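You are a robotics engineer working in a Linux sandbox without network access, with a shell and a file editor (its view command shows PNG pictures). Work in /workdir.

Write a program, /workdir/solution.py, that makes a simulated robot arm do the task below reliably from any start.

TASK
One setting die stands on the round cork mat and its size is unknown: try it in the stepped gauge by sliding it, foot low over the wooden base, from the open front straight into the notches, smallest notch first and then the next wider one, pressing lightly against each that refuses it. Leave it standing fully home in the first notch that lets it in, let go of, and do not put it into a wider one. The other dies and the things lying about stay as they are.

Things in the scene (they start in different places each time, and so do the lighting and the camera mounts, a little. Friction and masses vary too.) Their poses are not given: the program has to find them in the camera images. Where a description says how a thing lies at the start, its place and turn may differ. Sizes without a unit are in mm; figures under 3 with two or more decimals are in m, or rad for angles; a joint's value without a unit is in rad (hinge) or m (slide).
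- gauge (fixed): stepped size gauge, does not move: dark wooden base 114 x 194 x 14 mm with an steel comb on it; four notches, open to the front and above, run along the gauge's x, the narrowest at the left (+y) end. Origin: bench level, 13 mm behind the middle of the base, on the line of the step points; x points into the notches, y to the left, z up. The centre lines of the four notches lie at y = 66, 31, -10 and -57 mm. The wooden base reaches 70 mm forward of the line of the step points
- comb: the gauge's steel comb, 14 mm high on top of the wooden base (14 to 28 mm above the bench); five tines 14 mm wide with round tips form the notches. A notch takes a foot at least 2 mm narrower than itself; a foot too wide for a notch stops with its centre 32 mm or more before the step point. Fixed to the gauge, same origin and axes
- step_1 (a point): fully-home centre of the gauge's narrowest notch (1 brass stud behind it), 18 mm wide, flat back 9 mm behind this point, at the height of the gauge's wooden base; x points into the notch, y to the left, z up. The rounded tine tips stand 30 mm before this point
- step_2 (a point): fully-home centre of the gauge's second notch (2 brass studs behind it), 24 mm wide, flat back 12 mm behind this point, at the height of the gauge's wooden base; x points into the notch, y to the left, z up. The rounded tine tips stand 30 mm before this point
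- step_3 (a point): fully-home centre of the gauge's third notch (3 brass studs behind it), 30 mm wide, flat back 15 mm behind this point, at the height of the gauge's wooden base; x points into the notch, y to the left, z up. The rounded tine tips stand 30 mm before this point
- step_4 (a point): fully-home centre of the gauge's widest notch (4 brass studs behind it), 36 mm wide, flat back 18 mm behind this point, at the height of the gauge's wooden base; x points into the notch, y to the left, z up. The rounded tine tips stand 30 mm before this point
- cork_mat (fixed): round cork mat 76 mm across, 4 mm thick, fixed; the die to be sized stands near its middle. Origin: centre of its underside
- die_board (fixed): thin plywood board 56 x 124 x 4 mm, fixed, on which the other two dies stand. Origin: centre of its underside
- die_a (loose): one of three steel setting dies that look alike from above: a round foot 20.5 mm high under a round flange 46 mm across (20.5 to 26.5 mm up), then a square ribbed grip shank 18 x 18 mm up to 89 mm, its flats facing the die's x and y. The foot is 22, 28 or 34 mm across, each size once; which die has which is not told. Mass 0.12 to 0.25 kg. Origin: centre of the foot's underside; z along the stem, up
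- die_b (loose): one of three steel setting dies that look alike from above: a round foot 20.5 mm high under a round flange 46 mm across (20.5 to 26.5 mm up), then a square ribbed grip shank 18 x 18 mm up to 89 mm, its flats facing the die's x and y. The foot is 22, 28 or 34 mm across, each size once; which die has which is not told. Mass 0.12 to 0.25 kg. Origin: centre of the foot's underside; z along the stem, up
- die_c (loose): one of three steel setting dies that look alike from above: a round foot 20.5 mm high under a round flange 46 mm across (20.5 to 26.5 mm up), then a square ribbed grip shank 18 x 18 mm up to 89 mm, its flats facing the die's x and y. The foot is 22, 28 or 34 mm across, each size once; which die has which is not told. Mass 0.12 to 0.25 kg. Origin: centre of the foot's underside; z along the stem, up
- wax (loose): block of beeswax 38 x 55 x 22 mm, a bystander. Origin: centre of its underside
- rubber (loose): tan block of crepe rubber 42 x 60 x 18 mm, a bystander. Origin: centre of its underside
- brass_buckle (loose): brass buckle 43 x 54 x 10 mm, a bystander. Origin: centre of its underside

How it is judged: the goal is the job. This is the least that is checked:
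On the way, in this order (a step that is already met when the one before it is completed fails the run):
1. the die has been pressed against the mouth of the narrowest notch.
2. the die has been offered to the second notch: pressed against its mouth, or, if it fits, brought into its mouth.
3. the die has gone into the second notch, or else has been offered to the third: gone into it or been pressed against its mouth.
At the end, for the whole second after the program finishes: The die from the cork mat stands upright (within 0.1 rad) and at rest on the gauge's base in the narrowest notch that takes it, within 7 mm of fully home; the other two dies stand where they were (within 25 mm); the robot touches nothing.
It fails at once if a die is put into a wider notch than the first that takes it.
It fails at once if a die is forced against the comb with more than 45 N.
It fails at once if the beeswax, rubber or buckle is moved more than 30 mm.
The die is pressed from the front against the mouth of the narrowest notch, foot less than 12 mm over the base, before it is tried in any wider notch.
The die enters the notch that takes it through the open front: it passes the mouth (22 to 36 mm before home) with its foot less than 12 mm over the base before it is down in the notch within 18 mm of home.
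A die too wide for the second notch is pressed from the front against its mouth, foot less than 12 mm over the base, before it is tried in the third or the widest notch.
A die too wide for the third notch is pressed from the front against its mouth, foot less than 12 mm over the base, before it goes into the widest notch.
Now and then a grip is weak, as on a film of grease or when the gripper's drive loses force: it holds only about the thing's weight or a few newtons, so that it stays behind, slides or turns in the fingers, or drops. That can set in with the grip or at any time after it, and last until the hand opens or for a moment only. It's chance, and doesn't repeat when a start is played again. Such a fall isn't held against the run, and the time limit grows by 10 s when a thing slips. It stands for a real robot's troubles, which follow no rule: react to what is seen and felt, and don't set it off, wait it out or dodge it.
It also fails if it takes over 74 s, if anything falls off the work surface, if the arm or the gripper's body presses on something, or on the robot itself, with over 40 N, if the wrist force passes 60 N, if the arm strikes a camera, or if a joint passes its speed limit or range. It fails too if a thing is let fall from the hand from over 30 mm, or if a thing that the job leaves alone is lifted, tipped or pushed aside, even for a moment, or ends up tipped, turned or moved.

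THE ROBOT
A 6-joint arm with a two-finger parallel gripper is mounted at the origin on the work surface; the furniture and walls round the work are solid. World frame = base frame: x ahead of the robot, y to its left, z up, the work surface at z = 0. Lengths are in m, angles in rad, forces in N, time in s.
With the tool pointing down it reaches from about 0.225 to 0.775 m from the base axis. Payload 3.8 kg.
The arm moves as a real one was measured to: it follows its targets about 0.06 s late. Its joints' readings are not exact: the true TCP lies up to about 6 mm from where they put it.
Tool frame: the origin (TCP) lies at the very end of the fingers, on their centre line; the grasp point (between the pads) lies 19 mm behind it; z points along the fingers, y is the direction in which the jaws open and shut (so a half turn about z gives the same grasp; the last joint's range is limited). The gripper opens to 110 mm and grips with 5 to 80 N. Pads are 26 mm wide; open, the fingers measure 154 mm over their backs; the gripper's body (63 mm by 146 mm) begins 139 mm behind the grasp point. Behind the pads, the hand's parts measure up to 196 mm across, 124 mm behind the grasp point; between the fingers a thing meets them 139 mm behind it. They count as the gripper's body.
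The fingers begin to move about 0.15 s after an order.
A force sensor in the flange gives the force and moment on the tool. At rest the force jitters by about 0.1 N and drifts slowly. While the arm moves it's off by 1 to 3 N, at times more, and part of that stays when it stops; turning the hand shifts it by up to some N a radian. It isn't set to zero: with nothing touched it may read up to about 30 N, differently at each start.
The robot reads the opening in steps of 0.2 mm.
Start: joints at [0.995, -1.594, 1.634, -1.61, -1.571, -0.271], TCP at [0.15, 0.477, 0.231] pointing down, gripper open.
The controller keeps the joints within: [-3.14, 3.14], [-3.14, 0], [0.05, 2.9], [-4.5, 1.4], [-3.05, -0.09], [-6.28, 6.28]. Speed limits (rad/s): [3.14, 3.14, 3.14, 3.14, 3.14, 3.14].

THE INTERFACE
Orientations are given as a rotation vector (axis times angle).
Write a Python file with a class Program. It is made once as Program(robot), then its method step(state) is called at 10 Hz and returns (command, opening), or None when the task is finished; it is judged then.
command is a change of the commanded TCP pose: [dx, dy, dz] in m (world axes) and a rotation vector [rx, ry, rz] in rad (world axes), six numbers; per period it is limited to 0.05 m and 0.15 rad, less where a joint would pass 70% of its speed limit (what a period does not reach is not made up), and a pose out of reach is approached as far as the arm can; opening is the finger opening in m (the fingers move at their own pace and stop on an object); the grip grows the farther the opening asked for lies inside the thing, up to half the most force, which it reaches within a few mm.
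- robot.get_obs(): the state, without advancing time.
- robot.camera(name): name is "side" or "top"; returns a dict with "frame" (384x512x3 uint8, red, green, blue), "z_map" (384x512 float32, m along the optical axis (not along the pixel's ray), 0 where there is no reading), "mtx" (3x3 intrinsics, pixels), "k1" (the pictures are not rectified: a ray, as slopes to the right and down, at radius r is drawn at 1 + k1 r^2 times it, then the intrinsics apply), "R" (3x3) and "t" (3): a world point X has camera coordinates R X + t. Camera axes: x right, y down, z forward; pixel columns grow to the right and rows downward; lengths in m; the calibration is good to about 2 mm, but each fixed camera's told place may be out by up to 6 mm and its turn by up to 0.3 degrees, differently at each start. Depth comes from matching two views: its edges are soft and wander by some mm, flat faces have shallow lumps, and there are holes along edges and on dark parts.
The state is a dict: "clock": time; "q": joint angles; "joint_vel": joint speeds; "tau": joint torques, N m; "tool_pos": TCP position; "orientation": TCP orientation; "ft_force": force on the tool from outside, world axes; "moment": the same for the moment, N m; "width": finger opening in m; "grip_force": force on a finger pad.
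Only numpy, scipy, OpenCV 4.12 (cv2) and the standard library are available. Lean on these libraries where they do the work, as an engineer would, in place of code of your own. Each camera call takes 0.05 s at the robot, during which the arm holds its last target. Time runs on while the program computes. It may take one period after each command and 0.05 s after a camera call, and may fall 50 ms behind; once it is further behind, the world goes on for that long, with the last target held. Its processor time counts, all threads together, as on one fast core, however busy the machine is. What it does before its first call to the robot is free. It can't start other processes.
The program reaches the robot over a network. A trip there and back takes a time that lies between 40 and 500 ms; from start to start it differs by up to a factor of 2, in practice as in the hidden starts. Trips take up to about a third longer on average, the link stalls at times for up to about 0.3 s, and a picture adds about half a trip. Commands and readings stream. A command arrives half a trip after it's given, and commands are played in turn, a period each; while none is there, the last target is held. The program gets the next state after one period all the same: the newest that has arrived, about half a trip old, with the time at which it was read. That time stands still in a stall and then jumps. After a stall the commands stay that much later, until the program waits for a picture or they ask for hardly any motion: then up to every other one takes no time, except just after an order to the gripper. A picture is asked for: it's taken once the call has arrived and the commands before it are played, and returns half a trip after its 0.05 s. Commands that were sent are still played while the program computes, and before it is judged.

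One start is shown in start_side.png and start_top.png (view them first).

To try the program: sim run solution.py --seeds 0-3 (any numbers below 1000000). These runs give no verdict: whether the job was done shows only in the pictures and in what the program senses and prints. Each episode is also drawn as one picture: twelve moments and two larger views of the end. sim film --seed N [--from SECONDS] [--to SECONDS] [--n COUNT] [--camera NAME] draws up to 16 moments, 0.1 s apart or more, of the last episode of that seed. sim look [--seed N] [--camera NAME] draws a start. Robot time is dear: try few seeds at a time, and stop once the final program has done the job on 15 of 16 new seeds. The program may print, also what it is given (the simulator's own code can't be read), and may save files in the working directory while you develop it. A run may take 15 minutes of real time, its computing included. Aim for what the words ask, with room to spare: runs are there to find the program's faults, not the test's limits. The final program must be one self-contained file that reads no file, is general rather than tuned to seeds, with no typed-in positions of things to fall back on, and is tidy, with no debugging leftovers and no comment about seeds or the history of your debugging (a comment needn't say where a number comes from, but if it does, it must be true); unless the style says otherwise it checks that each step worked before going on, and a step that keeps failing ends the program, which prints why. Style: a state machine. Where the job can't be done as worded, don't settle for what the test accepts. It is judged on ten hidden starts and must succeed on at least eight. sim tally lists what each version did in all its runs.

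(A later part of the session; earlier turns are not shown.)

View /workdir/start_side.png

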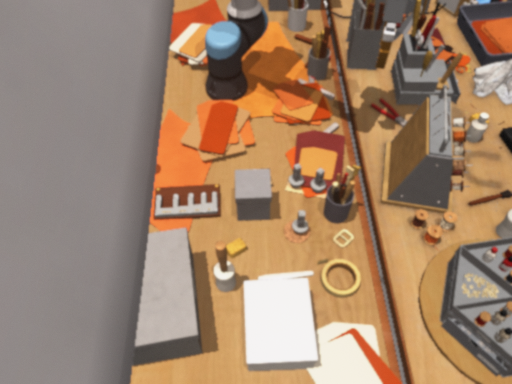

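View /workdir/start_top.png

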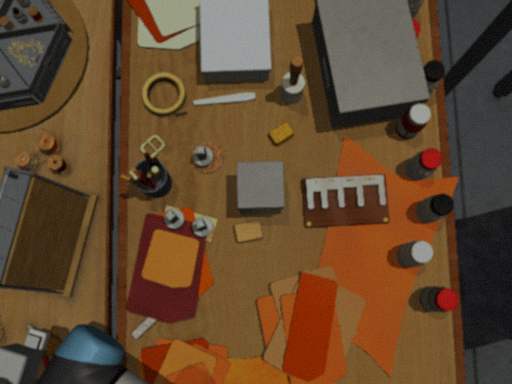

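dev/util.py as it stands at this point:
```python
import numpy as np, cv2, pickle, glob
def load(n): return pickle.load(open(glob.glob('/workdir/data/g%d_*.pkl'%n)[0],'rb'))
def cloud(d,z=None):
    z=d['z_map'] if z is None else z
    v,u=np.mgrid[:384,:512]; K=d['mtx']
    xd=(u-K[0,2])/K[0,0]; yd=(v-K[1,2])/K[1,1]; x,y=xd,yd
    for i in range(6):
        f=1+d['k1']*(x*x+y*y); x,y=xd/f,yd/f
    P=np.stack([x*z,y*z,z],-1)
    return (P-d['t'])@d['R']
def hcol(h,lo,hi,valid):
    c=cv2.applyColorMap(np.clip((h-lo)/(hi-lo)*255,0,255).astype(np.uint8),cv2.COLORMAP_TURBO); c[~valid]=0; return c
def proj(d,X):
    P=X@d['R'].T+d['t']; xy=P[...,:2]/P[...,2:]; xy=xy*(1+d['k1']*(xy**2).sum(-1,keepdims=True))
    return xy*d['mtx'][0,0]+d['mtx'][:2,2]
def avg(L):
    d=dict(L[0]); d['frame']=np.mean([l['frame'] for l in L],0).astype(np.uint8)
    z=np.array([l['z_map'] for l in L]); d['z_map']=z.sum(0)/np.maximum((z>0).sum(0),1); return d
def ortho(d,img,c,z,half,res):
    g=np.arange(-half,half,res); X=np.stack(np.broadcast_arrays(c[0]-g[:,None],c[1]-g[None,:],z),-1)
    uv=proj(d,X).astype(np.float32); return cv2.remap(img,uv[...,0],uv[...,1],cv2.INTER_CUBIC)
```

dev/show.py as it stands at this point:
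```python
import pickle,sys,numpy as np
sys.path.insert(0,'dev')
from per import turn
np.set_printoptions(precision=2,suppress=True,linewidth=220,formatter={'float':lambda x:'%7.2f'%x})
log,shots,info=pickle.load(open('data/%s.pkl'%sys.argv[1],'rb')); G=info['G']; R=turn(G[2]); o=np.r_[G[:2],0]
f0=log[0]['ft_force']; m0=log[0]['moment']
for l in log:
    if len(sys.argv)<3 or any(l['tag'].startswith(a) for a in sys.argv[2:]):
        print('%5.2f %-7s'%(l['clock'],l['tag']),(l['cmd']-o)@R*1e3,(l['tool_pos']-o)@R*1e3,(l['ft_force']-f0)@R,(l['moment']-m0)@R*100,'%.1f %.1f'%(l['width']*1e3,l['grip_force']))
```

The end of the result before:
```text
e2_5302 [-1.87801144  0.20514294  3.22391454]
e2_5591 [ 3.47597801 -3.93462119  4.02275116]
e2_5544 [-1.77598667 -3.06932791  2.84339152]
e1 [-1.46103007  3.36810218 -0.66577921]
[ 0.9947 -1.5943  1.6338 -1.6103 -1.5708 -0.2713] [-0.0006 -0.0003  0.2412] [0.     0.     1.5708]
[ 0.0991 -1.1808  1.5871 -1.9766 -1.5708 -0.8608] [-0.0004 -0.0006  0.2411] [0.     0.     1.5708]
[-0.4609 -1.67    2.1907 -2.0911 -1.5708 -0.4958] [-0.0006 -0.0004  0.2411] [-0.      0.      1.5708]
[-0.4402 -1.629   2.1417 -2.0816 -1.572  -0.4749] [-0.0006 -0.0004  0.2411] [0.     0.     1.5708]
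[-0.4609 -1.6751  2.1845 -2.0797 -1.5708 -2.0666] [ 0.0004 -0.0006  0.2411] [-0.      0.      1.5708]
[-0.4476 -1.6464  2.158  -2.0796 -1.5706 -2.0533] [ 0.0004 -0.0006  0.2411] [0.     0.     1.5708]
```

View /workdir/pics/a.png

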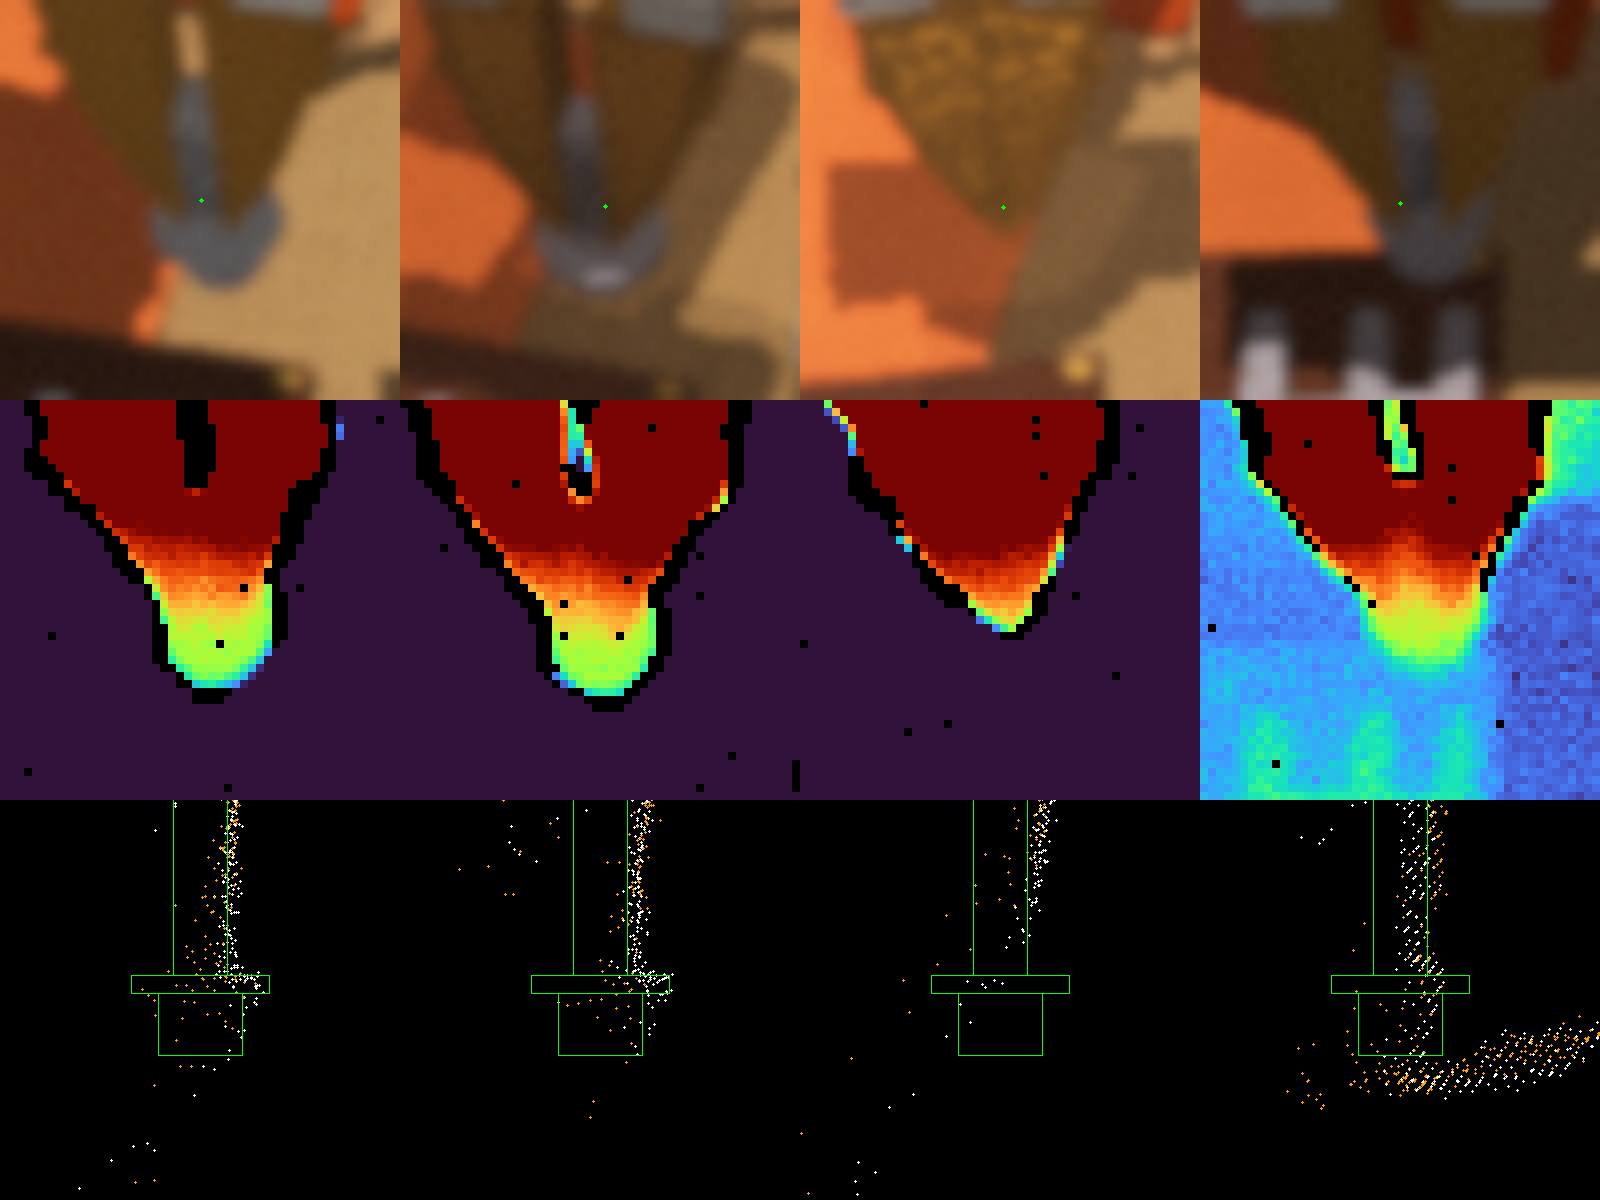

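```bash
cd /workdir; cat > solution.py <<'E'
"""Size the setting die from the cork mat in the stepped gauge and leave it in its notch.

The cameras place the die and the gauge to within some millimetres; the notches are then found
and judged by touch. The job is a state machine (class Program):

    SURVEY -> GRASP -> CARRY -> LOWER -> TRY_NOTCH -> SEAT -> RELEASE -> VERIFY -> DONE
                                          ^     | refused
                                          NEXT_NOTCH

A weak grip on the gauge leads to REGRIP. A lost die leads to SEARCH, and from there to GRASP
or, if it has fallen over, to STAND_UP. A state that keeps failing leads to FAILED.
"""
from collections import Counter, deque, namedtuple
from enum import Enum, auto

import cv2
import numpy as np
from scipy import ndimage, optimize
from scipy.spatial import cKDTree, distance
from scipy.spatial.transform import Rotation

# The gauge, in its own frame (m).
NOTCH_Y = np.array([0.066, 0.031, -0.010, -0.057])
NOTCH_WIDTH = np.array([0.018, 0.024, 0.030, 0.036])
TINE_RADIUS = 0.007
TINE_Y = np.append(NOTCH_Y + NOTCH_WIDTH / 2 + TINE_RADIUS,
                   NOTCH_Y[-1] - NOTCH_WIDTH[-1] / 2 - TINE_RADIUS)
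TIP_CENTRE_X = -0.030 + TINE_RADIUS
BASE_TOP = 0.014
COMB_TOP = 0.028
APRON_X = -0.056         # over the wooden base, with the widest foot clear of the tines
INSIDE_X = -0.018        # only a foot that fits gets this far
MOUTH_TO_BACK = 0.033    # from the last refusal to the back of the notch that fits

# The dies (m).
FLANGE_RADIUS = 0.023
FLANGE_BOTTOM = 0.0205
FLANGE_TOP = 0.0265
MEAN_FOOT_RADIUS = 0.014
SHANK = 0.018
DIE_HEIGHT = 0.089
LYING_SLOPE = -0.22      # rad; a fallen die rests on its flange and the end of its shank
MAT_TOP = 0.004

# The arm and hand (m, N).
SHOULDER = np.array([0.0, 0.0, 0.1625])
UPPER_ARM, FOREARM = 0.425, 0.392
WRIST_SIDE, WRIST_LINK, WRIST_TO_TCP = 0.133, 0.100, 0.341
MOMENT_LEVER = 0.385     # moment reading per newton of sideways force on the die's foot
STIFFNESS = 2500.0       # N/m, sideways, from the commanded pose to the die's foot
HAND_GIVE = 0.00025      # m/N by which the foot yields without the TCP reading showing it
OPEN = 0.055
FIRM_GRIP = 25.0
EMPTY_WIDTH = 0.010
BUMP_FORCE = 45.0

# The way the job is done (m, s).
GRIP_HEIGHT = 0.035      # fingertips over the underside of the foot
LYING_GRIP = 0.056       # fingertips along a fallen die
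INSPECT_HEIGHT = 0.045   # foot over the base while the hanging die is looked at
SLIDE_HEIGHT = 0.003     # foot over the base while it is tried
BACK_OFF = 0.017
PARK_RADIUS = 0.30
TIME_LIMIT = 74.0

# In contact the target leads the last reading by no more than this. That bounds the force,
# whatever the delay on the link.
PRESS_LEAD = np.array([0.0025, 0.0])
ROCK_LEAD = np.array([0.0015, 0.0018])
FREE_LEAD = 0.005
TOUCH_LEAD = 0.0015

UP = np.array([0.0, 0.0, 1.0])

Pose = namedtuple("Pose", "position attitude")
Standing = namedtuple("Standing", "foot yaw match")
Lying = namedtuple("Lying", "foot axis")


# ---------------------------------------------------------------- geometry

def turn(yaw):
    return Rotation.from_rotvec(UP * yaw).as_matrix()


def unit(vector):
    return vector / np.linalg.norm(vector)


def heading(yaw, elevation=0.0):
    return np.array([np.cos(yaw) * np.cos(elevation), np.sin(yaw) * np.cos(elevation),
                     np.sin(elevation)])


def grid(xs, ys, z):
    return np.stack(np.broadcast_arrays(xs[:, None], ys[None, :], z), axis=-1)


def circle(radius, z):
    angles = np.linspace(0, 2 * np.pi, 32, endpoint=False)
    return np.c_[radius * np.cos(angles), radius * np.sin(angles), np.full(32, z)]


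def hand_attitude(jaws, fingers=-UP):
    return Rotation.from_matrix(np.c_[np.cross(jaws, fingers), jaws, fingers])


def nearest_half_turn(attitude, reference):
    """Of the two attitudes that give the same grasp, the one nearer to the reference."""
    twin = attitude * Rotation.from_rotvec(UP * np.pi)
    return min(attitude, twin, key=lambda option: (option * reference.inv()).magnitude())


def swing_and_twist(start, end):
    """Rotation vectors: the least swing of the fingers' axis (world), then the twist (tool)."""
    swing = Rotation.align_vectors([end.apply(UP)], [start.apply(UP)])[0]
    return swing.as_rotvec(), ((swing * start).inv() * end).as_rotvec()


# ---------------------------------------------------------------- cameras

class Camera:
    """A fixed camera whose told pose is corrected from what it sees."""

    def __init__(self, shot):
        self.matrix, self.k1, self.R = shot["mtx"], shot["k1"], shot["R"]
        self.centre = -shot["R"].T @ shot["t"]
        rows, columns = np.indices(shot["z_map"].shape, dtype=np.float32)
        slopes = cv2.undistortPoints(np.dstack([columns, rows]).reshape(-1, 1, 2), self.matrix,
                                     np.array([self.k1, 0.0, 0.0, 0.0]))
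        self.rays = np.dstack([slopes.reshape(*rows.shape, 2), np.ones_like(rows)])
        self.load(shot)
        self.level()

    def load(self, shot):
        self.colour = shot["frame"].astype(np.float32)
        self.depth = np.where(shot["z_map"] > 0, shot["z_map"], np.nan).astype(np.float32)

    def level(self):
        """Correct tilt and height so that the bench comes out at z = 0."""
        points = self.points()[::3, ::3]
        points = points[np.abs(points[..., 2]) < 0.025]
        terms = np.c_[points[:, :2], np.ones(len(points))]
        plane = np.array([0.0, 0.0, np.percentile(points[:, 2], 35)])
        for band in (0.008, 0.006, 0.005, 0.004, 0.004, 0.004, 0.004):
            above = points[:, 2] - terms @ plane
            bench = (above < band) & (above > -2 * band)
            plane = np.linalg.lstsq(terms[bench], points[bench, 2], rcond=None)[0]
        self.R = self.R @ Rotation.from_rotvec([plane[1], -plane[0], 0.0]).as_matrix()
        self.centre[2] -= plane @ [*self.centre[:2], 1.0]

    def points(self):
        """World point of every pixel, NaN where there is no depth."""
        return (self.rays * self.depth[..., None]) @ self.R + self.centre

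    def on_plane(self, z, pixels=np.s_[:, :]):
        """Where the pixels' rays meet the level plane at height z."""
        rays = self.rays[pixels] @ self.R
        return self.centre + rays * (z - self.centre[2]) / rays[..., 2:]

    def project(self, points):
        local = (points - self.centre) @ self.R.T
        slopes = local[..., :2] / local[..., 2:]
        slopes = slopes * (1 + self.k1 * (slopes ** 2).sum(axis=-1, keepdims=True))
        return slopes * self.matrix.diagonal()[:2] + self.matrix[:2, 2]

    def sample(self, image, points):
        pixels = np.moveaxis(self.project(points), -1, 0)[::-1]
        return ndimage.map_coordinates(image, pixels, order=1)

    def heights(self):
        """Lightly smoothed height of every pixel, small holes filled in."""
        z = self.points()[..., 2]
        known = cv2.GaussianBlur(np.isfinite(z).astype(float), (0, 0), 1.0)
        return cv2.GaussianBlur(np.nan_to_num(z), (0, 0), 1.0) / np.maximum(known, 1e-3)


def steeliness(colour):
    """High on bare steel; near zero on wood, cork and leather, lit or shaded."""
    return colour[..., 2] - 0.45 * colour[..., 0]


def unexplained(columns, values):
    """What is left of the values after a linear fit with the given columns."""
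    columns, values = columns.reshape(values.size, -1), values.ravel()
    return values - columns @ np.linalg.lstsq(columns, values, rcond=None)[0]


# ---------------------------------------------------------------- finding the gauge

def comb_cover(points, softness):
    """1 on the comb and 0 in front of it, for points in the gauge's frame."""
    x, y = points[..., 0, None], points[..., 1, None]
    tines = np.hypot(np.minimum(x - TIP_CENTRE_X, 0), y - TINE_Y) - TINE_RADIUS
    backs = np.maximum(NOTCH_WIDTH / 2 - x, np.abs(y - NOTCH_Y) - NOTCH_WIDTH / 2 - TINE_RADIUS)
    return 0.5 - 0.5 * np.tanh(np.minimum(tines.min(axis=-1), backs.min(axis=-1)) / softness)


def spot_gauge(camera):
    """Rough (x, y, yaw) of the gauge: the comb's outline, matched over the arm's reach."""
    cell, half = 0.005, 21
    xs, ys = np.arange(0.1, 0.9, cell), np.arange(-0.6, 0.6, cell)
    blue = cv2.GaussianBlur(camera.colour[..., 2], (0, 0), 1.0)
    plan = camera.sample(blue, grid(xs, ys, COMB_TOP))
    span = np.arange(-half, half + 1) * cell
    matches = []
    for yaw in np.arange(-np.pi, np.pi, 0.1):
        local = grid(span, span, 0.0) @ turn(yaw)
        on_base = (np.abs(local[..., 0] + 0.012) < 0.048) & (np.abs(local[..., 1]) < 0.092)
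        score = cv2.matchTemplate(plan, comb_cover(local, 0.004).astype(np.float32),
                                  cv2.TM_CCOEFF_NORMED, mask=on_base.astype(np.float32))
        score[~(np.abs(score) < 1)] = 0
        i, j = np.unravel_index(score.argmax(), score.shape)
        matches.append((score[i, j], xs[i + half], ys[j + half], yaw))
    return np.array(max(matches)[1:])


def fit_gauge(camera, guess):
    """Exact (x, y, yaw) of the gauge, or None if this camera does not see it well."""
    local = grid(np.arange(-0.050, 0.026, 0.002), np.arange(-0.092, 0.093, 0.002), COMB_TOP)

    def placed(pose):
        return local @ turn(pose[2]).T + [pose[0], pose[1], 0.0]

    seen = np.abs(camera.sample(camera.heights(), placed(guess)) - BASE_TOP) < 0.03
    seen = ndimage.binary_erosion(seen, iterations=3, border_value=1)
    if seen.mean() < 0.3:
        return None
    model = np.c_[comb_cover(local[seen], 0.0028), np.ones(seen.sum())]

    def misfit(pose):
        blue = camera.sample(camera.colour[..., 2], placed(pose)[seen])
        return unexplained(model, blue) / np.linalg.norm(blue - blue.mean())

    fit = optimize.least_squares(misfit, guess, x_scale=[0.001, 0.001, 0.01], max_nfev=15)
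    return fit.x if np.linalg.norm(fit.fun) < 0.5 else None


# ---------------------------------------------------------------- finding dies

def draw_die(camera, corner, size, foot, yaw):
    """Share of each pixel of a window taken by flange rim, flange top, shank sides, shank top."""
    fine = 4
    labels = np.zeros((size * fine, size * fine), np.uint8)
    square = np.array([[1, 1], [-1, 1], [-1, -1], [1, -1]]) * SHANK / 2
    shank_top = np.c_[square, np.full(4, DIE_HEIGHT)]
    flange_top = circle(FLANGE_RADIUS, FLANGE_TOP)
    parts = (np.r_[circle(FLANGE_RADIUS, FLANGE_BOTTOM), flange_top], flange_top,
             np.r_[np.c_[square, np.full(4, FLANGE_TOP)], shank_top], shank_top)
    for label, part in enumerate(parts, start=1):
        pixels = (camera.project(part @ turn(yaw).T + foot) - corner + 0.5) * fine - 0.5
        outline = cv2.convexHull(np.round(pixels * 16).astype(np.int32))
        cv2.fillConvexPoly(labels, outline, label, shift=4)
    layers = (labels[..., None] == np.arange(1, 5)).astype(np.float32)
    layers = cv2.resize(layers, (size, size), interpolation=cv2.INTER_AREA)
    return cv2.GaussianBlur(layers, (0, 0), 0.9)


def fit_standing_die(camera, foot, backdrop=None):
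    """Refine a standing die's place and find its yaw; backdrop is the picture without it."""
    size = 32
    corner = np.round(camera.project(foot + UP * DIE_HEIGHT / 2) - size / 2).astype(int)

    def window(image):
        return cv2.getRectSubPix(np.ascontiguousarray(image, np.float32), (size, size),
                                 tuple(corner + (size - 1) / 2))

    def channel(extract):
        behind = np.ones((size, size)) if backdrop is None else window(extract(backdrop))
        return window(extract(camera.colour)), behind

    def misfit(layers, picture, behind):
        bare = 1 - layers.sum(axis=-1)
        return unexplained(np.dstack([layers, bare, bare * behind]), picture)

    steel, blue = channel(steeliness), channel(lambda colour: colour[..., 2])
    yaw = 0.0
    for _ in range(2):
        layers = draw_die(camera, corner, size, foot, yaw)
        fit = optimize.least_squares(
            lambda shift: misfit(ndimage.shift(layers, (shift[1], shift[0], 0), order=1), *steel),
            [0.3, 0.3], max_nfev=8)
        flange = foot + UP * FLANGE_TOP
        per_mm = camera.project(flange + 0.001 * np.eye(3)[:2]) - camera.project(flange)
        foot = foot + np.append(0.001 * np.linalg.solve(per_mm.T, fit.x), 0.0)
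        yaw = min(np.arange(0, np.pi / 2, np.pi / 30), key=lambda option: np.hypot(
            misfit(draw_die(camera, corner, size, foot, option), *blue), 5.0).sum())
    return Standing(foot, yaw, 1 - fit.fun.var() / steel[0].var())


def find_dies(camera):
    """The dies as they stand at the start, best match first."""
    height = camera.heights()
    peaks = (height == ndimage.maximum_filter(height, 13)) & (np.abs(height - 0.093) < 0.016)
    dies = []
    for pixel in np.argwhere(peaks):
        foot = camera.on_plane(DIE_HEIGHT - MAT_TOP, tuple(pixel)) * [1, 1, 0] + UP * MAT_TOP
        flange = np.median(camera.sample(height, foot + circle(0.018, FLANGE_TOP)))
        around = np.median(camera.sample(height, foot + circle(0.036, FLANGE_TOP)))
        if 0.2 < np.linalg.norm(foot) < 0.8 and 0.018 < flange < 0.045 and around < 0.026:
            dies.append(fit_standing_die(camera, foot))
    return sorted((die for die in dies if die.match > 0.45), key=lambda die: -die.match)


def lone_die(dies):
    """Two dies share the small board, so the one that stands apart is on the cork mat."""
    gaps = distance.squareform(distance.pdist([die.foot for die in dies]))
    return dies[np.sort(gaps, axis=1)[:, 1].argmax()]


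def find_hanging_die(camera, tcp):
    """Foot of the die in the hand, from the flange edge that faces the camera; None if hidden."""
    points = camera.points()
    near = ((np.linalg.norm(points[..., :2] - tcp[:2], axis=-1) < 0.045)
            & (points[..., 2] > COMB_TOP + 0.010) & (points[..., 2] < tcp[2] + 0.03))
    blobs, count = ndimage.label(ndimage.binary_opening(near))
    if count == 0:
        return None
    rows, columns = np.nonzero(blobs == 1 + np.bincount(blobs.ravel())[1:].argmax())
    lowest = rows >= rows.max() - 6
    edge = points[rows[lowest], columns[lowest]]
    facing = unit((camera.centre - tcp) * [1, 1, 0])
    across = np.cross(UP, facing)
    if np.ptp(edge @ across) < FLANGE_RADIUS:
        return None
    return (facing * (np.percentile(edge @ facing, 90) - FLANGE_RADIUS + 0.003)
            + across * np.mean(edge @ across) + UP * (np.percentile(edge[:, 2], 65) - FLANGE_TOP))


def fit_lying_die(points):
    """Place and axis of a fallen die, from depth points on it."""
    starts = np.array([0.0, FLANGE_BOTTOM, FLANGE_TOP])
    ends = np.array([FLANGE_BOTTOM, FLANGE_TOP, DIE_HEIGHT])
    radii = np.array([MEAN_FOOT_RADIUS, FLANGE_RADIUS, 0.56 * SHANK])

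    def placed(pose):
        axis = heading(*pose[3:])
        return Lying(pose[:3] - axis * DIE_HEIGHT / 2, axis)

    def misfit(pose):
        foot, axis = placed(pose)
        along = (points - foot) @ axis
        radial = np.linalg.norm(np.cross(points - foot, axis), axis=1)[:, None] - radii
        axial = np.maximum(starts - along[:, None], along[:, None] - ends)
        gap = (np.hypot(np.maximum(radial, 0), np.maximum(axial, 0))
               + np.minimum(np.maximum(radial, axial), 0))
        return np.append(gap.min(axis=1), np.full(20, 0.02 * (pose[4] - LYING_SLOPE)))

    middle = points.mean(axis=0)
    length = np.linalg.eigh(np.cov(points[:, :2].T))[1][:, 1]
    yaw = np.arctan2(length[1], length[0])
    fits = [optimize.least_squares(misfit, [*(middle - 0.008 * UP), yaw + flip, LYING_SLOPE],
                                   loss="soft_l1", f_scale=0.003, x_scale=[1, 1, 1, 30, 30],
                                   max_nfev=25) for flip in (0.0, np.pi)]
    return placed(min(fits, key=lambda fit: fit.cost).x)


# ---------------------------------------------------------------- the bench and the robot on it

def robot_spheres(pose):
    """Spheres (x, y, z, radius) round fingers, hand and arm; None if the pose is out of reach."""
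    _, jaws, fingers = pose.attitude.as_matrix().T
    wrist = pose.position - WRIST_TO_TCP * fingers
    if np.hypot(*wrist[:2]) < 1.5 * WRIST_SIDE:
        return None
    outward = heading(np.arctan2(wrist[1], wrist[0]) - np.arcsin(WRIST_SIDE / np.hypot(*wrist[:2])))
    sideways = np.cross(UP, outward)
    knuckle = wrist - WRIST_LINK * unit(np.cross(fingers, sideways))
    arm_end = knuckle - WRIST_SIDE * sideways
    span = np.linalg.norm(arm_end - SHOULDER)
    if not 0.2 < span < UPPER_ARM + FOREARM - 0.02 or abs(fingers @ sideways) > 0.95:
        return None
    along = (arm_end - SHOULDER) / span
    reach = (span ** 2 + UPPER_ARM ** 2 - FOREARM ** 2) / (2 * span)
    elbow = (SHOULDER + reach * along
             + np.sqrt(UPPER_ARM ** 2 - reach ** 2) * np.cross(along, sideways))

    def on_tool(layout):
        return np.array([[*(pose.position - behind * fingers + side * aside * jaws), radius]
                         for behind, aside, radius in layout for side in (-1, 1)])

    pads = on_tool([(0.012, OPEN / 2 + 0.005, 0.012), (0.04, OPEN / 2 + 0.010, 0.015),
                    (0.07, OPEN / 2 + 0.018, 0.020), (0.11, OPEN / 2 + 0.020, 0.024)])
    hand = on_tool([(0.15, 0.045, 0.030), (0.195, 0.040, 0.045), (0.26, 0.0, 0.045)])
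    arm = np.array([[*wrist, 0.065], [*knuckle, 0.065]]
                   + [[*point, 0.058] for point in np.linspace(arm_end, elbow, 6)]
                   + [[*point, 0.070] for point in np.linspace(elbow, SHOULDER, 6)])
    return pads, hand, arm


def off_robot(points, pose):
    """Which points are neither the robot nor the smear round it in a depth picture."""
    centres = np.vstack([*robot_spheres(pose), np.zeros(4)])[:, :3]
    away = distance.cdist(points, centres).min(axis=1) > 0.12
    return away & (points[:, 2] < 0.30)


class Bench:
    """The top view of everything but the die to be sized."""

    def __init__(self, camera, mat, robot_pose):
        self.colour, self.height = camera.colour.copy(), camera.heights()
        radius = np.linalg.norm(camera.on_plane(DIE_HEIGHT / 2)[..., :2] - mat[:2], axis=-1)
        die, rim = radius < 0.040, np.abs(radius - 0.042) < 0.002
        self.colour[die], self.height[die] = np.median(self.colour[rim], axis=0), MAT_TOP
        tops = camera.points()[~die & (self.height > 0.012)]
        tops = tops[np.isfinite(tops[:, 2])]
        tops = tops[np.unique(np.round(tops / 0.006), axis=0, return_index=True)[1]]
        self.tops = tops[off_robot(tops, robot_pose)]
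        self.solid = cKDTree(np.vstack([self.tops[self.tops[:, 2] > drop] - UP * drop
                                        for drop in np.arange(0.0, 0.3, 0.025)]))

    def highest(self, start, end, half_width):
        """Height of the tallest thing along a straight way."""
        way = np.linspace(start[:2], end[:2], 30)
        near = distance.cdist(self.tops[:, :2], way).min(axis=1) < half_width
        return self.tops[near, 2].max(initial=COMB_TOP)

    def clearance(self, pose):
        """Least gap between the robot, hand open, and the things, the bench or itself."""
        spheres = robot_spheres(pose)
        if spheres is None:
            return -np.inf
        pads, hand, arm = spheres
        body, forearm = np.vstack([hand, arm]), arm[2:8]
        to_things = [self.solid.query(part[:, :3], distance_upper_bound=0.12)[0] - part[:, 3]
                     for part in (pads, body)]
        to_itself = distance.cdist(hand[:, :3], forearm[:, :3]) - hand[:, 3:] - forearm[:, 3]
        return min(to_things[0].min() + 0.012, to_things[1].min(), to_itself.min(),
                   (body[:, 2] - body[:, 3]).min())

    def find_newcomer(self, camera, robot_pose):
        """The die, Standing or Lying, as the one thing that has been added; None if not seen."""
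        height, points = camera.heights(), camera.points()
        gain = height - self.height
        added = (gain > 0.008) & np.isfinite(points[..., 2])
        added[added] = off_robot(points[added], robot_pose)
        added = ndimage.binary_opening(ndimage.binary_closing(added), iterations=2)
        blobs, count = ndimage.label(added)
        if count == 0:
            return None
        steel = np.abs(camera.colour - self.colour).max(axis=-1) > 20
        blob = blobs == 1 + ndimage.sum_labels(steel, blobs, np.arange(1, count + 1)).argmax()
        if (blob & steel).sum() < 80:
            return None
        top = np.percentile(height[blob], 98)
        if top - np.median(self.height[blob]) < 0.058:
            return fit_lying_die(points[blob & np.isfinite(points[..., 2])])
        tip = camera.on_plane(top - 0.004, blob & (height > top - 0.012)).mean(axis=0)
        return fit_standing_die(camera, np.append(tip[:2], top - DIE_HEIGHT), self.colour)


def plan_stand_up(bench, die, mat, attitude):
    """A slanted grasp of a fallen die and the pose that stands it on the mat, or None."""
    jaws = unit(np.cross(UP, die.axis))
    upright = Rotation.align_vectors([UP], [die.axis])[0]
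    grip = die.foot + die.axis * LYING_GRIP + UP * 0.002
    plans = []
    for slant in np.radians([33, 42, 51, 60]):
        fingers = Rotation.from_rotvec(jaws * slant).apply(-UP)
        grasp = Pose(grip, nearest_half_turn(hand_attitude(jaws, fingers), attitude))
        room = min(bench.clearance(grasp), bench.clearance(Pose(grip + UP * 0.2, grasp.attitude)))
        for yaw in np.arange(0, 2 * np.pi, np.pi / 8) if room > 0 else ():
            rotation = Rotation.from_rotvec(UP * yaw) * upright
            place = Pose(mat + rotation.apply(grip - die.foot), rotation * grasp.attitude)
            gap = min(room, bench.clearance(place), 0.03,
                      bench.clearance(Pose(place.position + UP * 0.2, place.attitude)))
            effort = sum(map(np.linalg.norm, swing_and_twist(grasp.attitude, place.attitude)))
            if gap > 0:
                plans.append((gap - 0.002 * effort, grasp, place))
    return max(plans, key=lambda plan: plan[0])[1:] if plans else None


# ---------------------------------------------------------------- the state machine

class State(Enum):
    SURVEY = auto()
    GRASP = auto()
    CARRY = auto()
    LOWER = auto()
    TRY_NOTCH = auto()
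    NEXT_NOTCH = auto()
    SEAT = auto()
    RELEASE = auto()
    VERIFY = auto()
    REGRIP = auto()
    SEARCH = auto()
    STAND_UP = auto()
    DONE = auto()
    FAILED = auto()


class Setback(Exception):
    """A step did not work; names the state that deals with it."""

    def __init__(self, state, reason):
        super().__init__(reason)
        self.state = state


class Program:
    """Each state is a generator method: it yields once a period and returns the next state."""

    MAX_SETBACKS = 4
    ON_THE_GAUGE = (State.TRY_NOTCH, State.NEXT_NOTCH, State.SEAT)

    def __init__(self, robot):
        self.robot = robot
        self.reading = robot.get_obs()
        self.target, self.attitude = self.pose()
        self.opening = self.reading["width"]
        self.rest_force = self.reading["ft_force"]
        self.rest_moment = self.reading["moment"]
        self.top = self.side = self.bench = None
        self.gauge_origin = self.gauge_axes = self.mat = self.die = None
        self.holding = False
        self.weakened = False        # the grip has been weak since the hand last closed
        self.held_at = None          # TCP position when the die last followed the hand
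        self.notch = 0
        self.offset = np.zeros(2)    # TCP reading less the foot's true place, gauge axes
        self.last_stop = None        # x at which the last notch refused the die in this grip
        self.slide_z = None
        self.setbacks = Counter()
        self.enter(State.SURVEY)

    def enter(self, state):
        self.state = state
        if state not in (State.DONE, State.FAILED):
            self.activity = getattr(self, state.name.lower())()

    def step(self, reading):
        self.reading = reading
        target, attitude = self.target, self.attitude
        while self.state not in (State.DONE, State.FAILED):
            try:
                self.supervise()
                next(self.activity)
                rotation = (self.attitude * attitude.inv()).as_rotvec()
                return np.concatenate([self.target - target, rotation]), self.opening
            except StopIteration as finished:
                self.enter(finished.value)
            except Setback as setback:
                self.recover(setback)
        return None

    def supervise(self):
        """Checks that hold in every state."""
        if np.linalg.norm(self.reading["ft_force"] - self.rest_force) > BUMP_FORCE:
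            raise Setback(State.FAILED, "the hand ran into something")
        if not self.holding:
            return
        if self.reading["width"] < EMPTY_WIDTH:
            self.holding = False
            raise Setback(State.SEARCH, "the die is gone from the hand")
        self.weakened |= self.reading["grip_force"] < FIRM_GRIP
        if not self.weakened:
            self.held_at = self.reading["tool_pos"]
        elif self.state in self.ON_THE_GAUGE:
            raise Setback(State.REGRIP, "the grip went weak")

    def recover(self, setback):
        print(f"{self.reading['clock']:.1f} s, {self.state.name}: {setback}")
        self.setbacks[self.state] += 1
        if setback.state is State.FAILED or self.setbacks[self.state] >= self.MAX_SETBACKS:
            print(f"Giving up in {self.state.name}: {setback}")
            self.enter(State.FAILED)
        else:
            self.enter(setback.state)

    # ------------------------------------------------------------ states

    def survey(self):
        """Find the gauge, the die on the mat and whatever stands in the way."""
        yield
        self.top, self.side = Camera(self.robot.camera("top")), Camera(self.robot.camera("side"))
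        from_top = fit_gauge(self.top, spot_gauge(self.top))
        if from_top is None:
            raise Setback(State.SURVEY, "the gauge is not to be seen")
        gauge = from_top
        from_side = fit_gauge(self.side, from_top)
        if from_side is not None:
            # The cameras' errors are independent: move both to their mean.
            gauge = (from_top + from_side) / 2
            self.top.centre[:2] += (gauge - from_top)[:2]
            self.side.centre[:2] += (gauge - from_side)[:2]
        self.gauge_origin, self.gauge_axes = np.append(gauge[:2], 0.0), turn(gauge[2])
        dies = find_dies(self.top)
        if len(dies) < 3:
            raise Setback(State.SURVEY, f"only {len(dies)} of the three dies are to be seen")
        self.die = lone_die(dies[:3])
        self.mat = self.die.foot
        self.bench = Bench(self.top, self.mat, self.pose())
        return State.GRASP

    def grasp(self):
        """Take the standing die by two flats of its shank, from the roomier side."""
        grip = self.die.foot + UP * GRIP_HEIGHT + self.gauge_axes[:, 1] * self.offset[1]
        options = [nearest_half_turn(hand_attitude(heading(self.die.yaw + quarter)), self.attitude)
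                   for quarter in (0.0, np.pi / 2)]
        attitude = max(options, key=lambda option: min(self.bench.clearance(Pose(grip, option)), 0.04)
                       - 0.003 * (option * self.attitude.inv()).magnitude())
        if self.bench.clearance(Pose(grip, attitude)) < 0:
            raise Setback(State.SEARCH, "there is no room to grasp the die")
        self.opening = OPEN
        yield from self.travel(Pose(grip, attitude), grip[2] + DIE_HEIGHT - GRIP_HEIGHT)
        yield from self.close_hand()
        return State.CARRY

    def carry(self):
        """Bring the die over the wooden base, in front of the notch that is due."""
        jaws = self.gauge_axes[:, 1]
        attitude = nearest_half_turn(hand_attitude(jaws), self.attitude)
        above = self.on_gauge(APRON_X, NOTCH_Y[self.notch], BASE_TOP + GRIP_HEIGHT + INSPECT_HEIGHT)
        yield from self.travel(Pose(above, attitude), hanging=GRIP_HEIGHT)
        return State.LOWER

    def lower(self):
        """See how the die hangs, then feel for the base with its foot."""
        tcp = self.target
        self.side.load(self.robot.camera("side"))
        yield
        foot = find_hanging_die(self.side, tcp)
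        standing_z = BASE_TOP + GRIP_HEIGHT
        self.last_stop = None
        if foot is not None:
            self.offset = ((tcp - foot) @ self.gauge_axes)[:2]
            slid = max(tcp[2] - foot[2] - GRIP_HEIGHT, 0.0)
            x, y = self.offset + [APRON_X, NOTCH_Y[self.notch]]
            yield from self.move(self.on_gauge(x, y, min(standing_z + slid + 0.005, tcp[2])))
        touch_z = yield from self.touch_down(standing_z - 0.006)
        if touch_z is None or touch_z > standing_z + 0.008 or self.weakened:
            self.held_at = self.target
            raise Setback(State.REGRIP, "the die has slipped in the fingers")
        self.slide_z = touch_z + SLIDE_HEIGHT
        yield from self.move(np.append(self.target[:2], self.slide_z))
        return State.TRY_NOTCH

    def try_notch(self):
        """Slide the die at the notch until it is inside or wedged between both tines."""
        self.rest_moment = self.reading["moment"]
        if self.last_stop is None:
            inside, free = INSIDE_X + self.offset[0], APRON_X + self.offset[0] + 0.008
        else:
            inside, free = self.last_stop + 0.014, self.last_stop + 0.001
        stop = yield from self.push(PRESS_LEAD, inside, free)
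        # Deeper than in the narrower notch, a foot cannot be stuck on one tine alone.
        if stop is not None and (self.last_stop is None or stop[0] < self.last_stop + 0.002):
            stop = yield from self.rock(stop, inside)
        if stop is None:
            if self.notch == 0:
                raise Setback(State.SEARCH, "the narrowest notch was not felt")
            return State.SEAT
        if self.notch == len(NOTCH_Y) - 1:
            raise Setback(State.SEARCH, "the widest notch refuses the die")
        yield from self.pause(0.3)
        print(f"Notch {self.notch + 1} refuses the die.")
        self.last_stop, self.offset[1] = stop[0], stop[1] - NOTCH_Y[self.notch]
        return State.NEXT_NOTCH

    def next_notch(self):
        """Back out of the mouth and go across to the next wider notch."""
        x = self.last_stop - BACK_OFF
        yield from self.move(self.on_gauge(x, NOTCH_Y[self.notch] + self.offset[1], self.slide_z))
        self.notch += 1
        yield from self.move(self.on_gauge(x, NOTCH_Y[self.notch] + self.offset[1], self.slide_z),
                             speed=0.08)
        yield from self.pause(0.1)
        return State.TRY_NOTCH

    def seat(self):
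        """Slide the die on until it meets the back of the notch."""
        if self.last_stop is None:
            back, doubt = self.offset[0], 0.012
        else:
            back, doubt = self.last_stop + MOUTH_TO_BACK, 0.004
        stop = yield from self.push(PRESS_LEAD, back + doubt, back - doubt)
        if stop is None or stop[0] < back - doubt:
            raise Setback(State.SEARCH, "the back of the notch is not where it should be")
        print(f"Notch {self.notch + 1} takes the die.")
        yield from self.glide(self.on_gauge(stop[0] - 0.001, stop[1], self.slide_z))
        return State.RELEASE

    def release(self):
        """Stand the die on the base, let go and lift the fingers clear."""
        yield from self.move(np.append(self.target[:2], self.slide_z - SLIDE_HEIGHT))
        yield from self.open_hand()
        yield from self.glide(self.target + UP * DIE_HEIGHT)
        return State.VERIFY

    def verify(self):
        """Look whether the die stands at home, if there is time left to do so."""
        if TIME_LIMIT - 6.0 < self.reading["clock"] < TIME_LIMIT or self.reading["clock"] > TIME_LIMIT + 4.0:
            print("No time is left for a last look; the die was felt to be home.")
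            return State.DONE
        die = yield from self.look_for_die()
        if isinstance(die, Standing):
            x, y, _ = (die.foot - self.gauge_origin) @ self.gauge_axes
            miss = np.hypot(x, y - NOTCH_Y[self.notch])
            if miss < 0.006:
                print(f"The die stands in notch {self.notch + 1}, {miss * 1000:.1f} mm from home.")
                return State.DONE
        raise Setback(State.SEARCH, "the die does not stand at home")

    def regrip(self):
        """Stand the die on the base where it is, let go and take it afresh."""
        self.holding = False
        x = ((self.held_at - self.gauge_origin) @ self.gauge_axes)[0] - 0.001
        y = ((self.target - self.gauge_origin) @ self.gauge_axes)[1]
        standing_z = BASE_TOP + GRIP_HEIGHT
        yield from self.move(self.on_gauge(x, y, self.target[2]), speed=0.05)
        yield from self.touch_down(standing_z - 0.001)
        yield from self.open_hand()
        yield from self.move(self.on_gauge(x, y, standing_z))
        yield from self.close_hand()
        self.slide_z, self.last_stop = standing_z + SLIDE_HEIGHT, None
        yield from self.move(self.on_gauge(x, y, self.slide_z))
        line = NOTCH_Y[self.notch] + self.offset[1]
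        if abs(y - line) > 0.003:
            for place in (y, line):
                yield from self.move(self.on_gauge(APRON_X + self.offset[0], place, self.slide_z),
                                     speed=0.08)
        yield from self.pause(0.1)
        return State.TRY_NOTCH

    def search(self):
        """Let go, clear the view and find out where the die is and whether it stands."""
        if self.holding:
            yield from self.move(self.reading["tool_pos"])
            yield from self.touch_down(self.target[2] - 2 * SLIDE_HEIGHT)
        yield from self.open_hand()
        self.die = yield from self.look_for_die()
        if self.die is None:
            raise Setback(State.SEARCH, "the die is not to be seen")
        return State.GRASP if isinstance(self.die, Standing) else State.STAND_UP

    def stand_up(self):
        """Take the fallen die with a slanted hand, turn it upright and stand it on the mat."""
        plan = plan_stand_up(self.bench, self.die, self.mat, self.attitude)
        if plan is None:
            raise Setback(State.SEARCH, "there is no room to pick up the fallen die")
        grasp, place = plan
        yield from self.travel(grasp, grasp.position[2] + 2 * FLANGE_RADIUS)
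        yield from self.close_hand()
        yield from self.travel(Pose(place.position + UP * 0.010, place.attitude),
                               hanging=LYING_GRIP + 0.01)
        yield from self.touch_down(place.position[2] - 0.015)
        yield from self.open_hand()
        return State.SEARCH

    # ------------------------------------------------------------ sensing

    def pose(self):
        return Pose(self.reading["tool_pos"], Rotation.from_rotvec(self.reading["orientation"]))

    def on_gauge(self, x, y, z):
        return self.gauge_origin + self.gauge_axes @ [x, y, z]

    def feel(self):
        """Place of the foot and level force on it, in gauge axes.

        The force comes from the wrist moment, which is far steadier than the force reading.
        """
        moment = (self.reading["moment"] - self.rest_moment) @ self.gauge_axes
        force = np.array([-moment[1], moment[0]]) / MOMENT_LEVER
        tcp = (self.reading["tool_pos"] - self.gauge_origin) @ self.gauge_axes
        return tcp[:2] + HAND_GIVE * force, force

    def look_for_die(self):
        """Park the arm near its base, out of the top camera's way, and look."""
        bearing = np.arctan2(self.gauge_origin[1], self.gauge_origin[0]) - 0.3
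        park = PARK_RADIUS * heading(bearing) + UP * 0.2
        if np.linalg.norm((self.target - park)[:2]) > 0.01:
            jaws = unit(self.attitude.apply([0, 1, 0]) * [1, 1, 0])
            yield from self.travel(Pose(park, hand_attitude(jaws)), self.target[2] + 0.01, land=False)
        self.top.load(self.robot.camera("top"))
        yield
        return self.bench.find_newcomer(self.top, Pose(self.target, self.attitude))

    # ------------------------------------------------------------ moving

    def pause(self, seconds):
        for _ in range(round(seconds * 10)):
            yield

    def wait_for(self, condition, seconds):
        """Wait until the condition holds; returns whether it did in time."""
        deadline = self.reading["clock"] + seconds
        while not condition():
            if self.reading["clock"] > deadline:
                return False
            yield
        return True

    def glide(self, position, attitude=None, speed=0.4):
        """Command a smooth straight move, without waiting for the arm."""
        start, start_attitude = self.target, self.attitude
        swing, twist = swing_and_twist(start_attitude, start_attitude if attitude is None else attitude)
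        length = np.linalg.norm(position - start)
        angle = np.hypot(np.linalg.norm(swing), np.linalg.norm(twist))
        sweep = abs(np.arctan2(position[1], position[0]) - np.arctan2(start[1], start[0]))
        seconds = max(1.5 * length / speed, np.sqrt(3.0 * length), 1.1 * angle, 0.75 * (angle + sweep))
        for phase in np.linspace(0, 1, int(np.ceil(seconds * 10 - 1e-3)) + 1)[1:]:
            share = phase ** 2 * (3 - 2 * phase)
            self.target = start + share * (position - start)
            self.attitude = (Rotation.from_rotvec(share * swing) * start_attitude
                             * Rotation.from_rotvec(share * twist))
            yield

    def move(self, position, attitude=None, speed=0.4):
        """Glide and wait for the arm. Motion that the controller has cut short is made up."""
        attitude = self.attitude if attitude is None else attitude

        def arrived():
            now = self.pose()
            return (np.linalg.norm(now.position - position) < 0.0015
                    and (now.attitude * attitude.inv()).magnitude() < 0.01
                    and np.abs(self.reading["joint_vel"]).max() < 0.02)

        for _ in range(3):
            yield from self.glide(position, attitude, speed)
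            if (yield from self.wait_for(arrived, 2.0)):
                return
            self.target, self.attitude = self.pose()
            self.shift_done = True
        raise Setback(State.FAILED, "the arm does not reach its target")

    def travel(self, goal, at_least=0.0, hanging=0.0, land=True):
        """Go up, across over everything on the way and down; hanging is the load's length."""
        tallest = max(self.bench.highest(self.target, goal.position, 0.08), at_least)
        z = max(tallest + hanging + 0.035, self.target[2], goal.position[2])
        yield from self.glide(np.append(self.target[:2], z))
        if land:
            yield from self.glide(np.append(goal.position[:2], z), goal.attitude)
            yield from self.move(goal.position)
        else:
            yield from self.move(np.append(goal.position[:2], z), goal.attitude)

    def open_hand(self):
        self.holding, self.opening = False, OPEN
        if not (yield from self.wait_for(lambda: self.reading["width"] > OPEN - 0.005, 3.0)):
            raise Setback(State.FAILED, "the hand does not open")

    def close_hand(self):
        """Grip the shank; a grip that is weak or sits on the shank's corners is taken again."""
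        def firm():
            return (self.reading["grip_force"] > FIRM_GRIP
                    and EMPTY_WIDTH < self.reading["width"] < SHANK + 0.001)

        for _ in range(3):
            self.opening = 0.0
            yield from self.wait_for(lambda: self.reading["width"] < 1.5 * SHANK, 2.0)
            yield from self.pause(0.4)
            if (yield from self.wait_for(firm, 0.3)):
                self.holding, self.weakened, self.held_at = True, False, self.reading["tool_pos"]
                return
            if self.reading["width"] < EMPTY_WIDTH:
                break
            print(f"{self.reading['clock']:.1f} s, {self.state.name}: poor grip, gripping again")
            yield from self.open_hand()
        raise Setback(State.SEARCH, "the hand has no firm hold of the die")

    def touch_down(self, lowest):
        """Go down until the die stands; returns the TCP height then, or None if nothing is felt."""
        unloaded = self.reading["ft_force"][2]
        deadline = self.reading["clock"] + 20.0
        while self.reading["clock"] < deadline:
            z = self.reading["tool_pos"][2]
            if self.reading["ft_force"][2] - unloaded > 4.0:
                self.target = np.append(self.target[:2], z)
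                return z
            if z < lowest + 0.0004:
                break
            step_z = max(z - TOUCH_LEAD, self.target[2] - 0.0006, lowest)
            self.target = np.append(self.target[:2], step_z)
            yield
        return None

    def push(self, lead, limit, free=-np.inf):
        """Slide the die along the lead, yielding sideways, faster where x is known to be free.

        Returns where the foot has come to a firm stop, or None once it has passed x = limit.
        """
        line = NOTCH_Y[self.notch] + self.offset[1]
        full_force = STIFFNESS * lead
        trail = deque(maxlen=3)
        soft_since = None
        deadline = self.reading["clock"] + 15.0
        while self.reading["clock"] < deadline:
            foot, force = self.feel()
            if foot[0] > limit:
                return None
            if abs(foot[1] - line) > 0.012:
                raise Setback(State.SEARCH, "the die has strayed from the notch's line")
            if not trail or self.reading["clock"] > trail[-1][0]:
                trail.append((self.reading["clock"], foot))
            if (len(trail) == trail.maxlen and np.linalg.norm(foot - trail[0][1]) < 0.0003
                    and np.linalg.norm(force + full_force) < 0.45 * np.linalg.norm(full_force)):
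                return foot
            # Steel that keeps giving way under a small force is the die turning in the fingers.
            if not max(0.3, abs(force[1])) < -force[0] < 2.0:
                soft_since = None
            elif soft_since is None:
                soft_since = self.reading["tool_pos"]
            elif (self.reading["tool_pos"] - soft_since) @ self.gauge_axes[:, 0] > 0.003:
                self.held_at = soft_since
                raise Setback(State.REGRIP, "the die gives way in the fingers")
            now = ((self.target - self.gauge_origin) @ self.gauge_axes)[:2]
            goal = foot + lead
            goal[0] += np.clip(free - foot[0] - lead[0], 0.0, FREE_LEAD - lead[0])
            if lead[1] == 0 and abs(force[1]) < 0.3:
                goal[1] = now[1]
            self.target = self.on_gauge(*(now + np.clip(goal - now, -0.002, 0.002)), self.slide_z)
            yield
        raise Setback(State.SEARCH, "the die neither moves on nor comes to a firm stop")

    def rock(self, stop, limit):
        """Push left and right in turn, so that a foot caught on one tine finds the mouth.

        Returns where the foot is wedged between both tines, or None if it has gone in.
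        """
        side = np.sign(NOTCH_Y[self.notch] + self.offset[1] - stop[1]) or 1.0
        for attempt in range(6):
            before, stop = stop, (yield from self.push(ROCK_LEAD * [1, side], limit))
            if stop is None:
                return None
            if attempt > 0 and np.linalg.norm(stop - before) < 0.0016:
                return (yield from self.push(PRESS_LEAD, limit))
            side = -side
        raise Setback(State.SEARCH, "the die does not settle in the mouth")
E
sed -i '/self.shift_done/d' solution.py
cat > dev/t3.py <<'E'
import sys,time,pickle; sys.path.insert(0,'dev'); sys.path.insert(0,'.')
from util import load
from solution import *
np.set_printoptions(precision=1,suppress=True,linewidth=200)
for n in range(10):
    D=load(n); t=[time.process_time()]; T=Camera(D['top'][0]); S=Camera(D['side'][0]); t.append(time.process_time()); g=spot_gauge(T);t.append(time.process_time())
    c=fit_gauge(T,g); d=fit_gauge(S,c); t.append(time.process_time()); ds=find_dies(T); t.append(time.process_time()); a=lone_die(ds[:3])
    pose=Pose(D['st']['tool_pos'],Rotation.from_rotvec(D['st']['orientation']))
    B=Bench(T,a.foot,pose); t.append(time.process_time())
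    print(n,np.diff(t)*1e3,c*1e3,(c-d)*1e3,[round(float(x.match),2) for x in ds],a.foot*1e3,np.degrees(a.yaw).round(),'h',B.highest(pose.position,a.foot,.08).round(3),B.highest(a.foot,c,.08).round(3),[B.clearance(Pose(a.foot+UP*.035,hand_attitude(heading(a.yaw+q)))).round(3) for q in (0,1.57)])
    T.load(D['top'][1]); t=time.process_time(); r=B.find_newcomer(T,pose); print('    ',r.foot*1e3,np.degrees(r.yaw).round(),time.process_time()-t)
for f in ('e2_5302','e2_5591'):
    log,shots,info=pickle.load(open('data/%s.pkl'%f,'rb')); s=shots['hover']; C=Camera(s['side']); C.R=info['S'][0]; C.centre=-C.R.T@info['S'][1]+np.r_[(info['G']-info['gs'])[:2],0]
    print((s['st']['tool_pos']-find_hanging_die(C,s['st']['tool_pos']))@turn(info['G'][2])*1e3)
E
OMP_NUM_THREADS=1 OPENBLAS_NUM_THREADS=1 python3 dev/t3.py
```

```text
0 [ 74.3 437.9  88.3 178.  151.6] [ 532.2 -122.5 -196.3] [ 3.7 -0.4 -7.3] [0.92, 0.84, 0.83] [579.2 227.    4. ] 30.0 h 0.19 0.152 [np.float64(0.048), np.float64(0.018)]
     [580.  228.1   2.1] 30.0 0.09291564299999999
1 [ 64.  436.5  88.7 193.  136. ] [ 513.8 -107.   179.8] [-1.9  2.8  2.3] [0.9, 0.87, 0.69] [664.5 118.1   4. ] 24.0 h 0.127 0.126 [np.float64(0.045), np.float64(0.045)]
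     [665.  119.6   1.8] 30.0 0.08623744600000016
2 [ 53.9 448.6 101.2 154.3 125.7] [ 494.3 -124.3 -162.4] [ 0.3 -2.2 -5.3] [0.92, 0.81, 0.74] [612.5 199.2   4. ] 42.0 h 0.186 0.131 [np.float64(0.035), np.float64(0.045)]
     [612.  199.    4.2] 42.0 0.11130364099999968
3 [ 66.2 508.7  69.5 131.7 115. ] [ 475.8 -124.4   35.4] [ 2.9 -6.8  1.3] [0.96, 0.85, 0.73] [604.3 191.3   4. ] 48.0 h 0.264 0.131 [np.float64(0.022), np.float64(0.055)]
     [606.2 191.6   3.4] 54.0 0.06925351000000024
4 [ 69.5 517.4 120.9 208.6 160.7] [ 555.6 -116.1 -172.3] [-7.1  7.9 -7.8] [0.97, 0.92, 0.89] [593.4 227.2   4. ] 54.0 h 0.191 0.151 [np.float64(0.045), np.float64(0.032)]
     [593.9 226.5   3.6] 54.0 0.06326703700000014
5 [ 48.7 539.9  71.9 135.7 113.7] [ 546.2 -111.9  -86.2] [ 5.6  5.7 -1.9] [0.96, 0.89, 0.8] [602.8 214.6   4. ] 60.0 h 0.186 0.13 [np.float64(0.042), np.float64(0.042)]
     [603.4 215.2   2.4] 66.0 0.0684733590000004
6 [ 46.7 373.2 102.7 126.6 115.3] [ 518.1 -119.2  -47.3] [ 1.2 -5.1  2.9] [0.94, 0.84, 0.6] [571.3 206.8   4. ] 18.0 h 0.162 0.129 [np.float64(0.051), np.float64(0.029)]
     [572.8 208.1   0.9] 18.0 0.06670708800000025
7 [ 44.8 358.5  66.7 125.4 105.6] [ 524.4 -111.5 -104.4] [-0.8 -2.5  0.2] [0.94, 0.83, 0.81] [605.4 181.2   4. ] 42.0 h 0.182 0.13 [np.float64(0.017), np.float64(0.054)]
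     [606.9 182.6   3.3] 36.0 0.06452640499999873
8 [ 43.1 335.7  57.8 151.6 111.1] [ 498.1 -112.1  115.9] [ 0.5 -0.1  0.3] [0.95, 0.82, 0.81] [662. 223.   4.] 24.0 h 0.189 0.129 [np.float64(0.052), np.float64(0.053)]
     [662.2 223.9   2. ] 24.0 0.0664993969999994
9 [ 46.4 351.3 119.5 205.4 193.8] [ 556.3 -119.   110.2] [ 3.5  6.  -4.8] [0.93, 0.78, 0.73] [657.8 238.    4. ] 6.0 h 0.187 0.128 [np.float64(0.057), np.float64(0.052)]
     [659.1 238.5   2.4] 6.0 0.09715877500000047
[-0.1 -3.4 36.2]
[ 1.1 -0.7 35.8]
```

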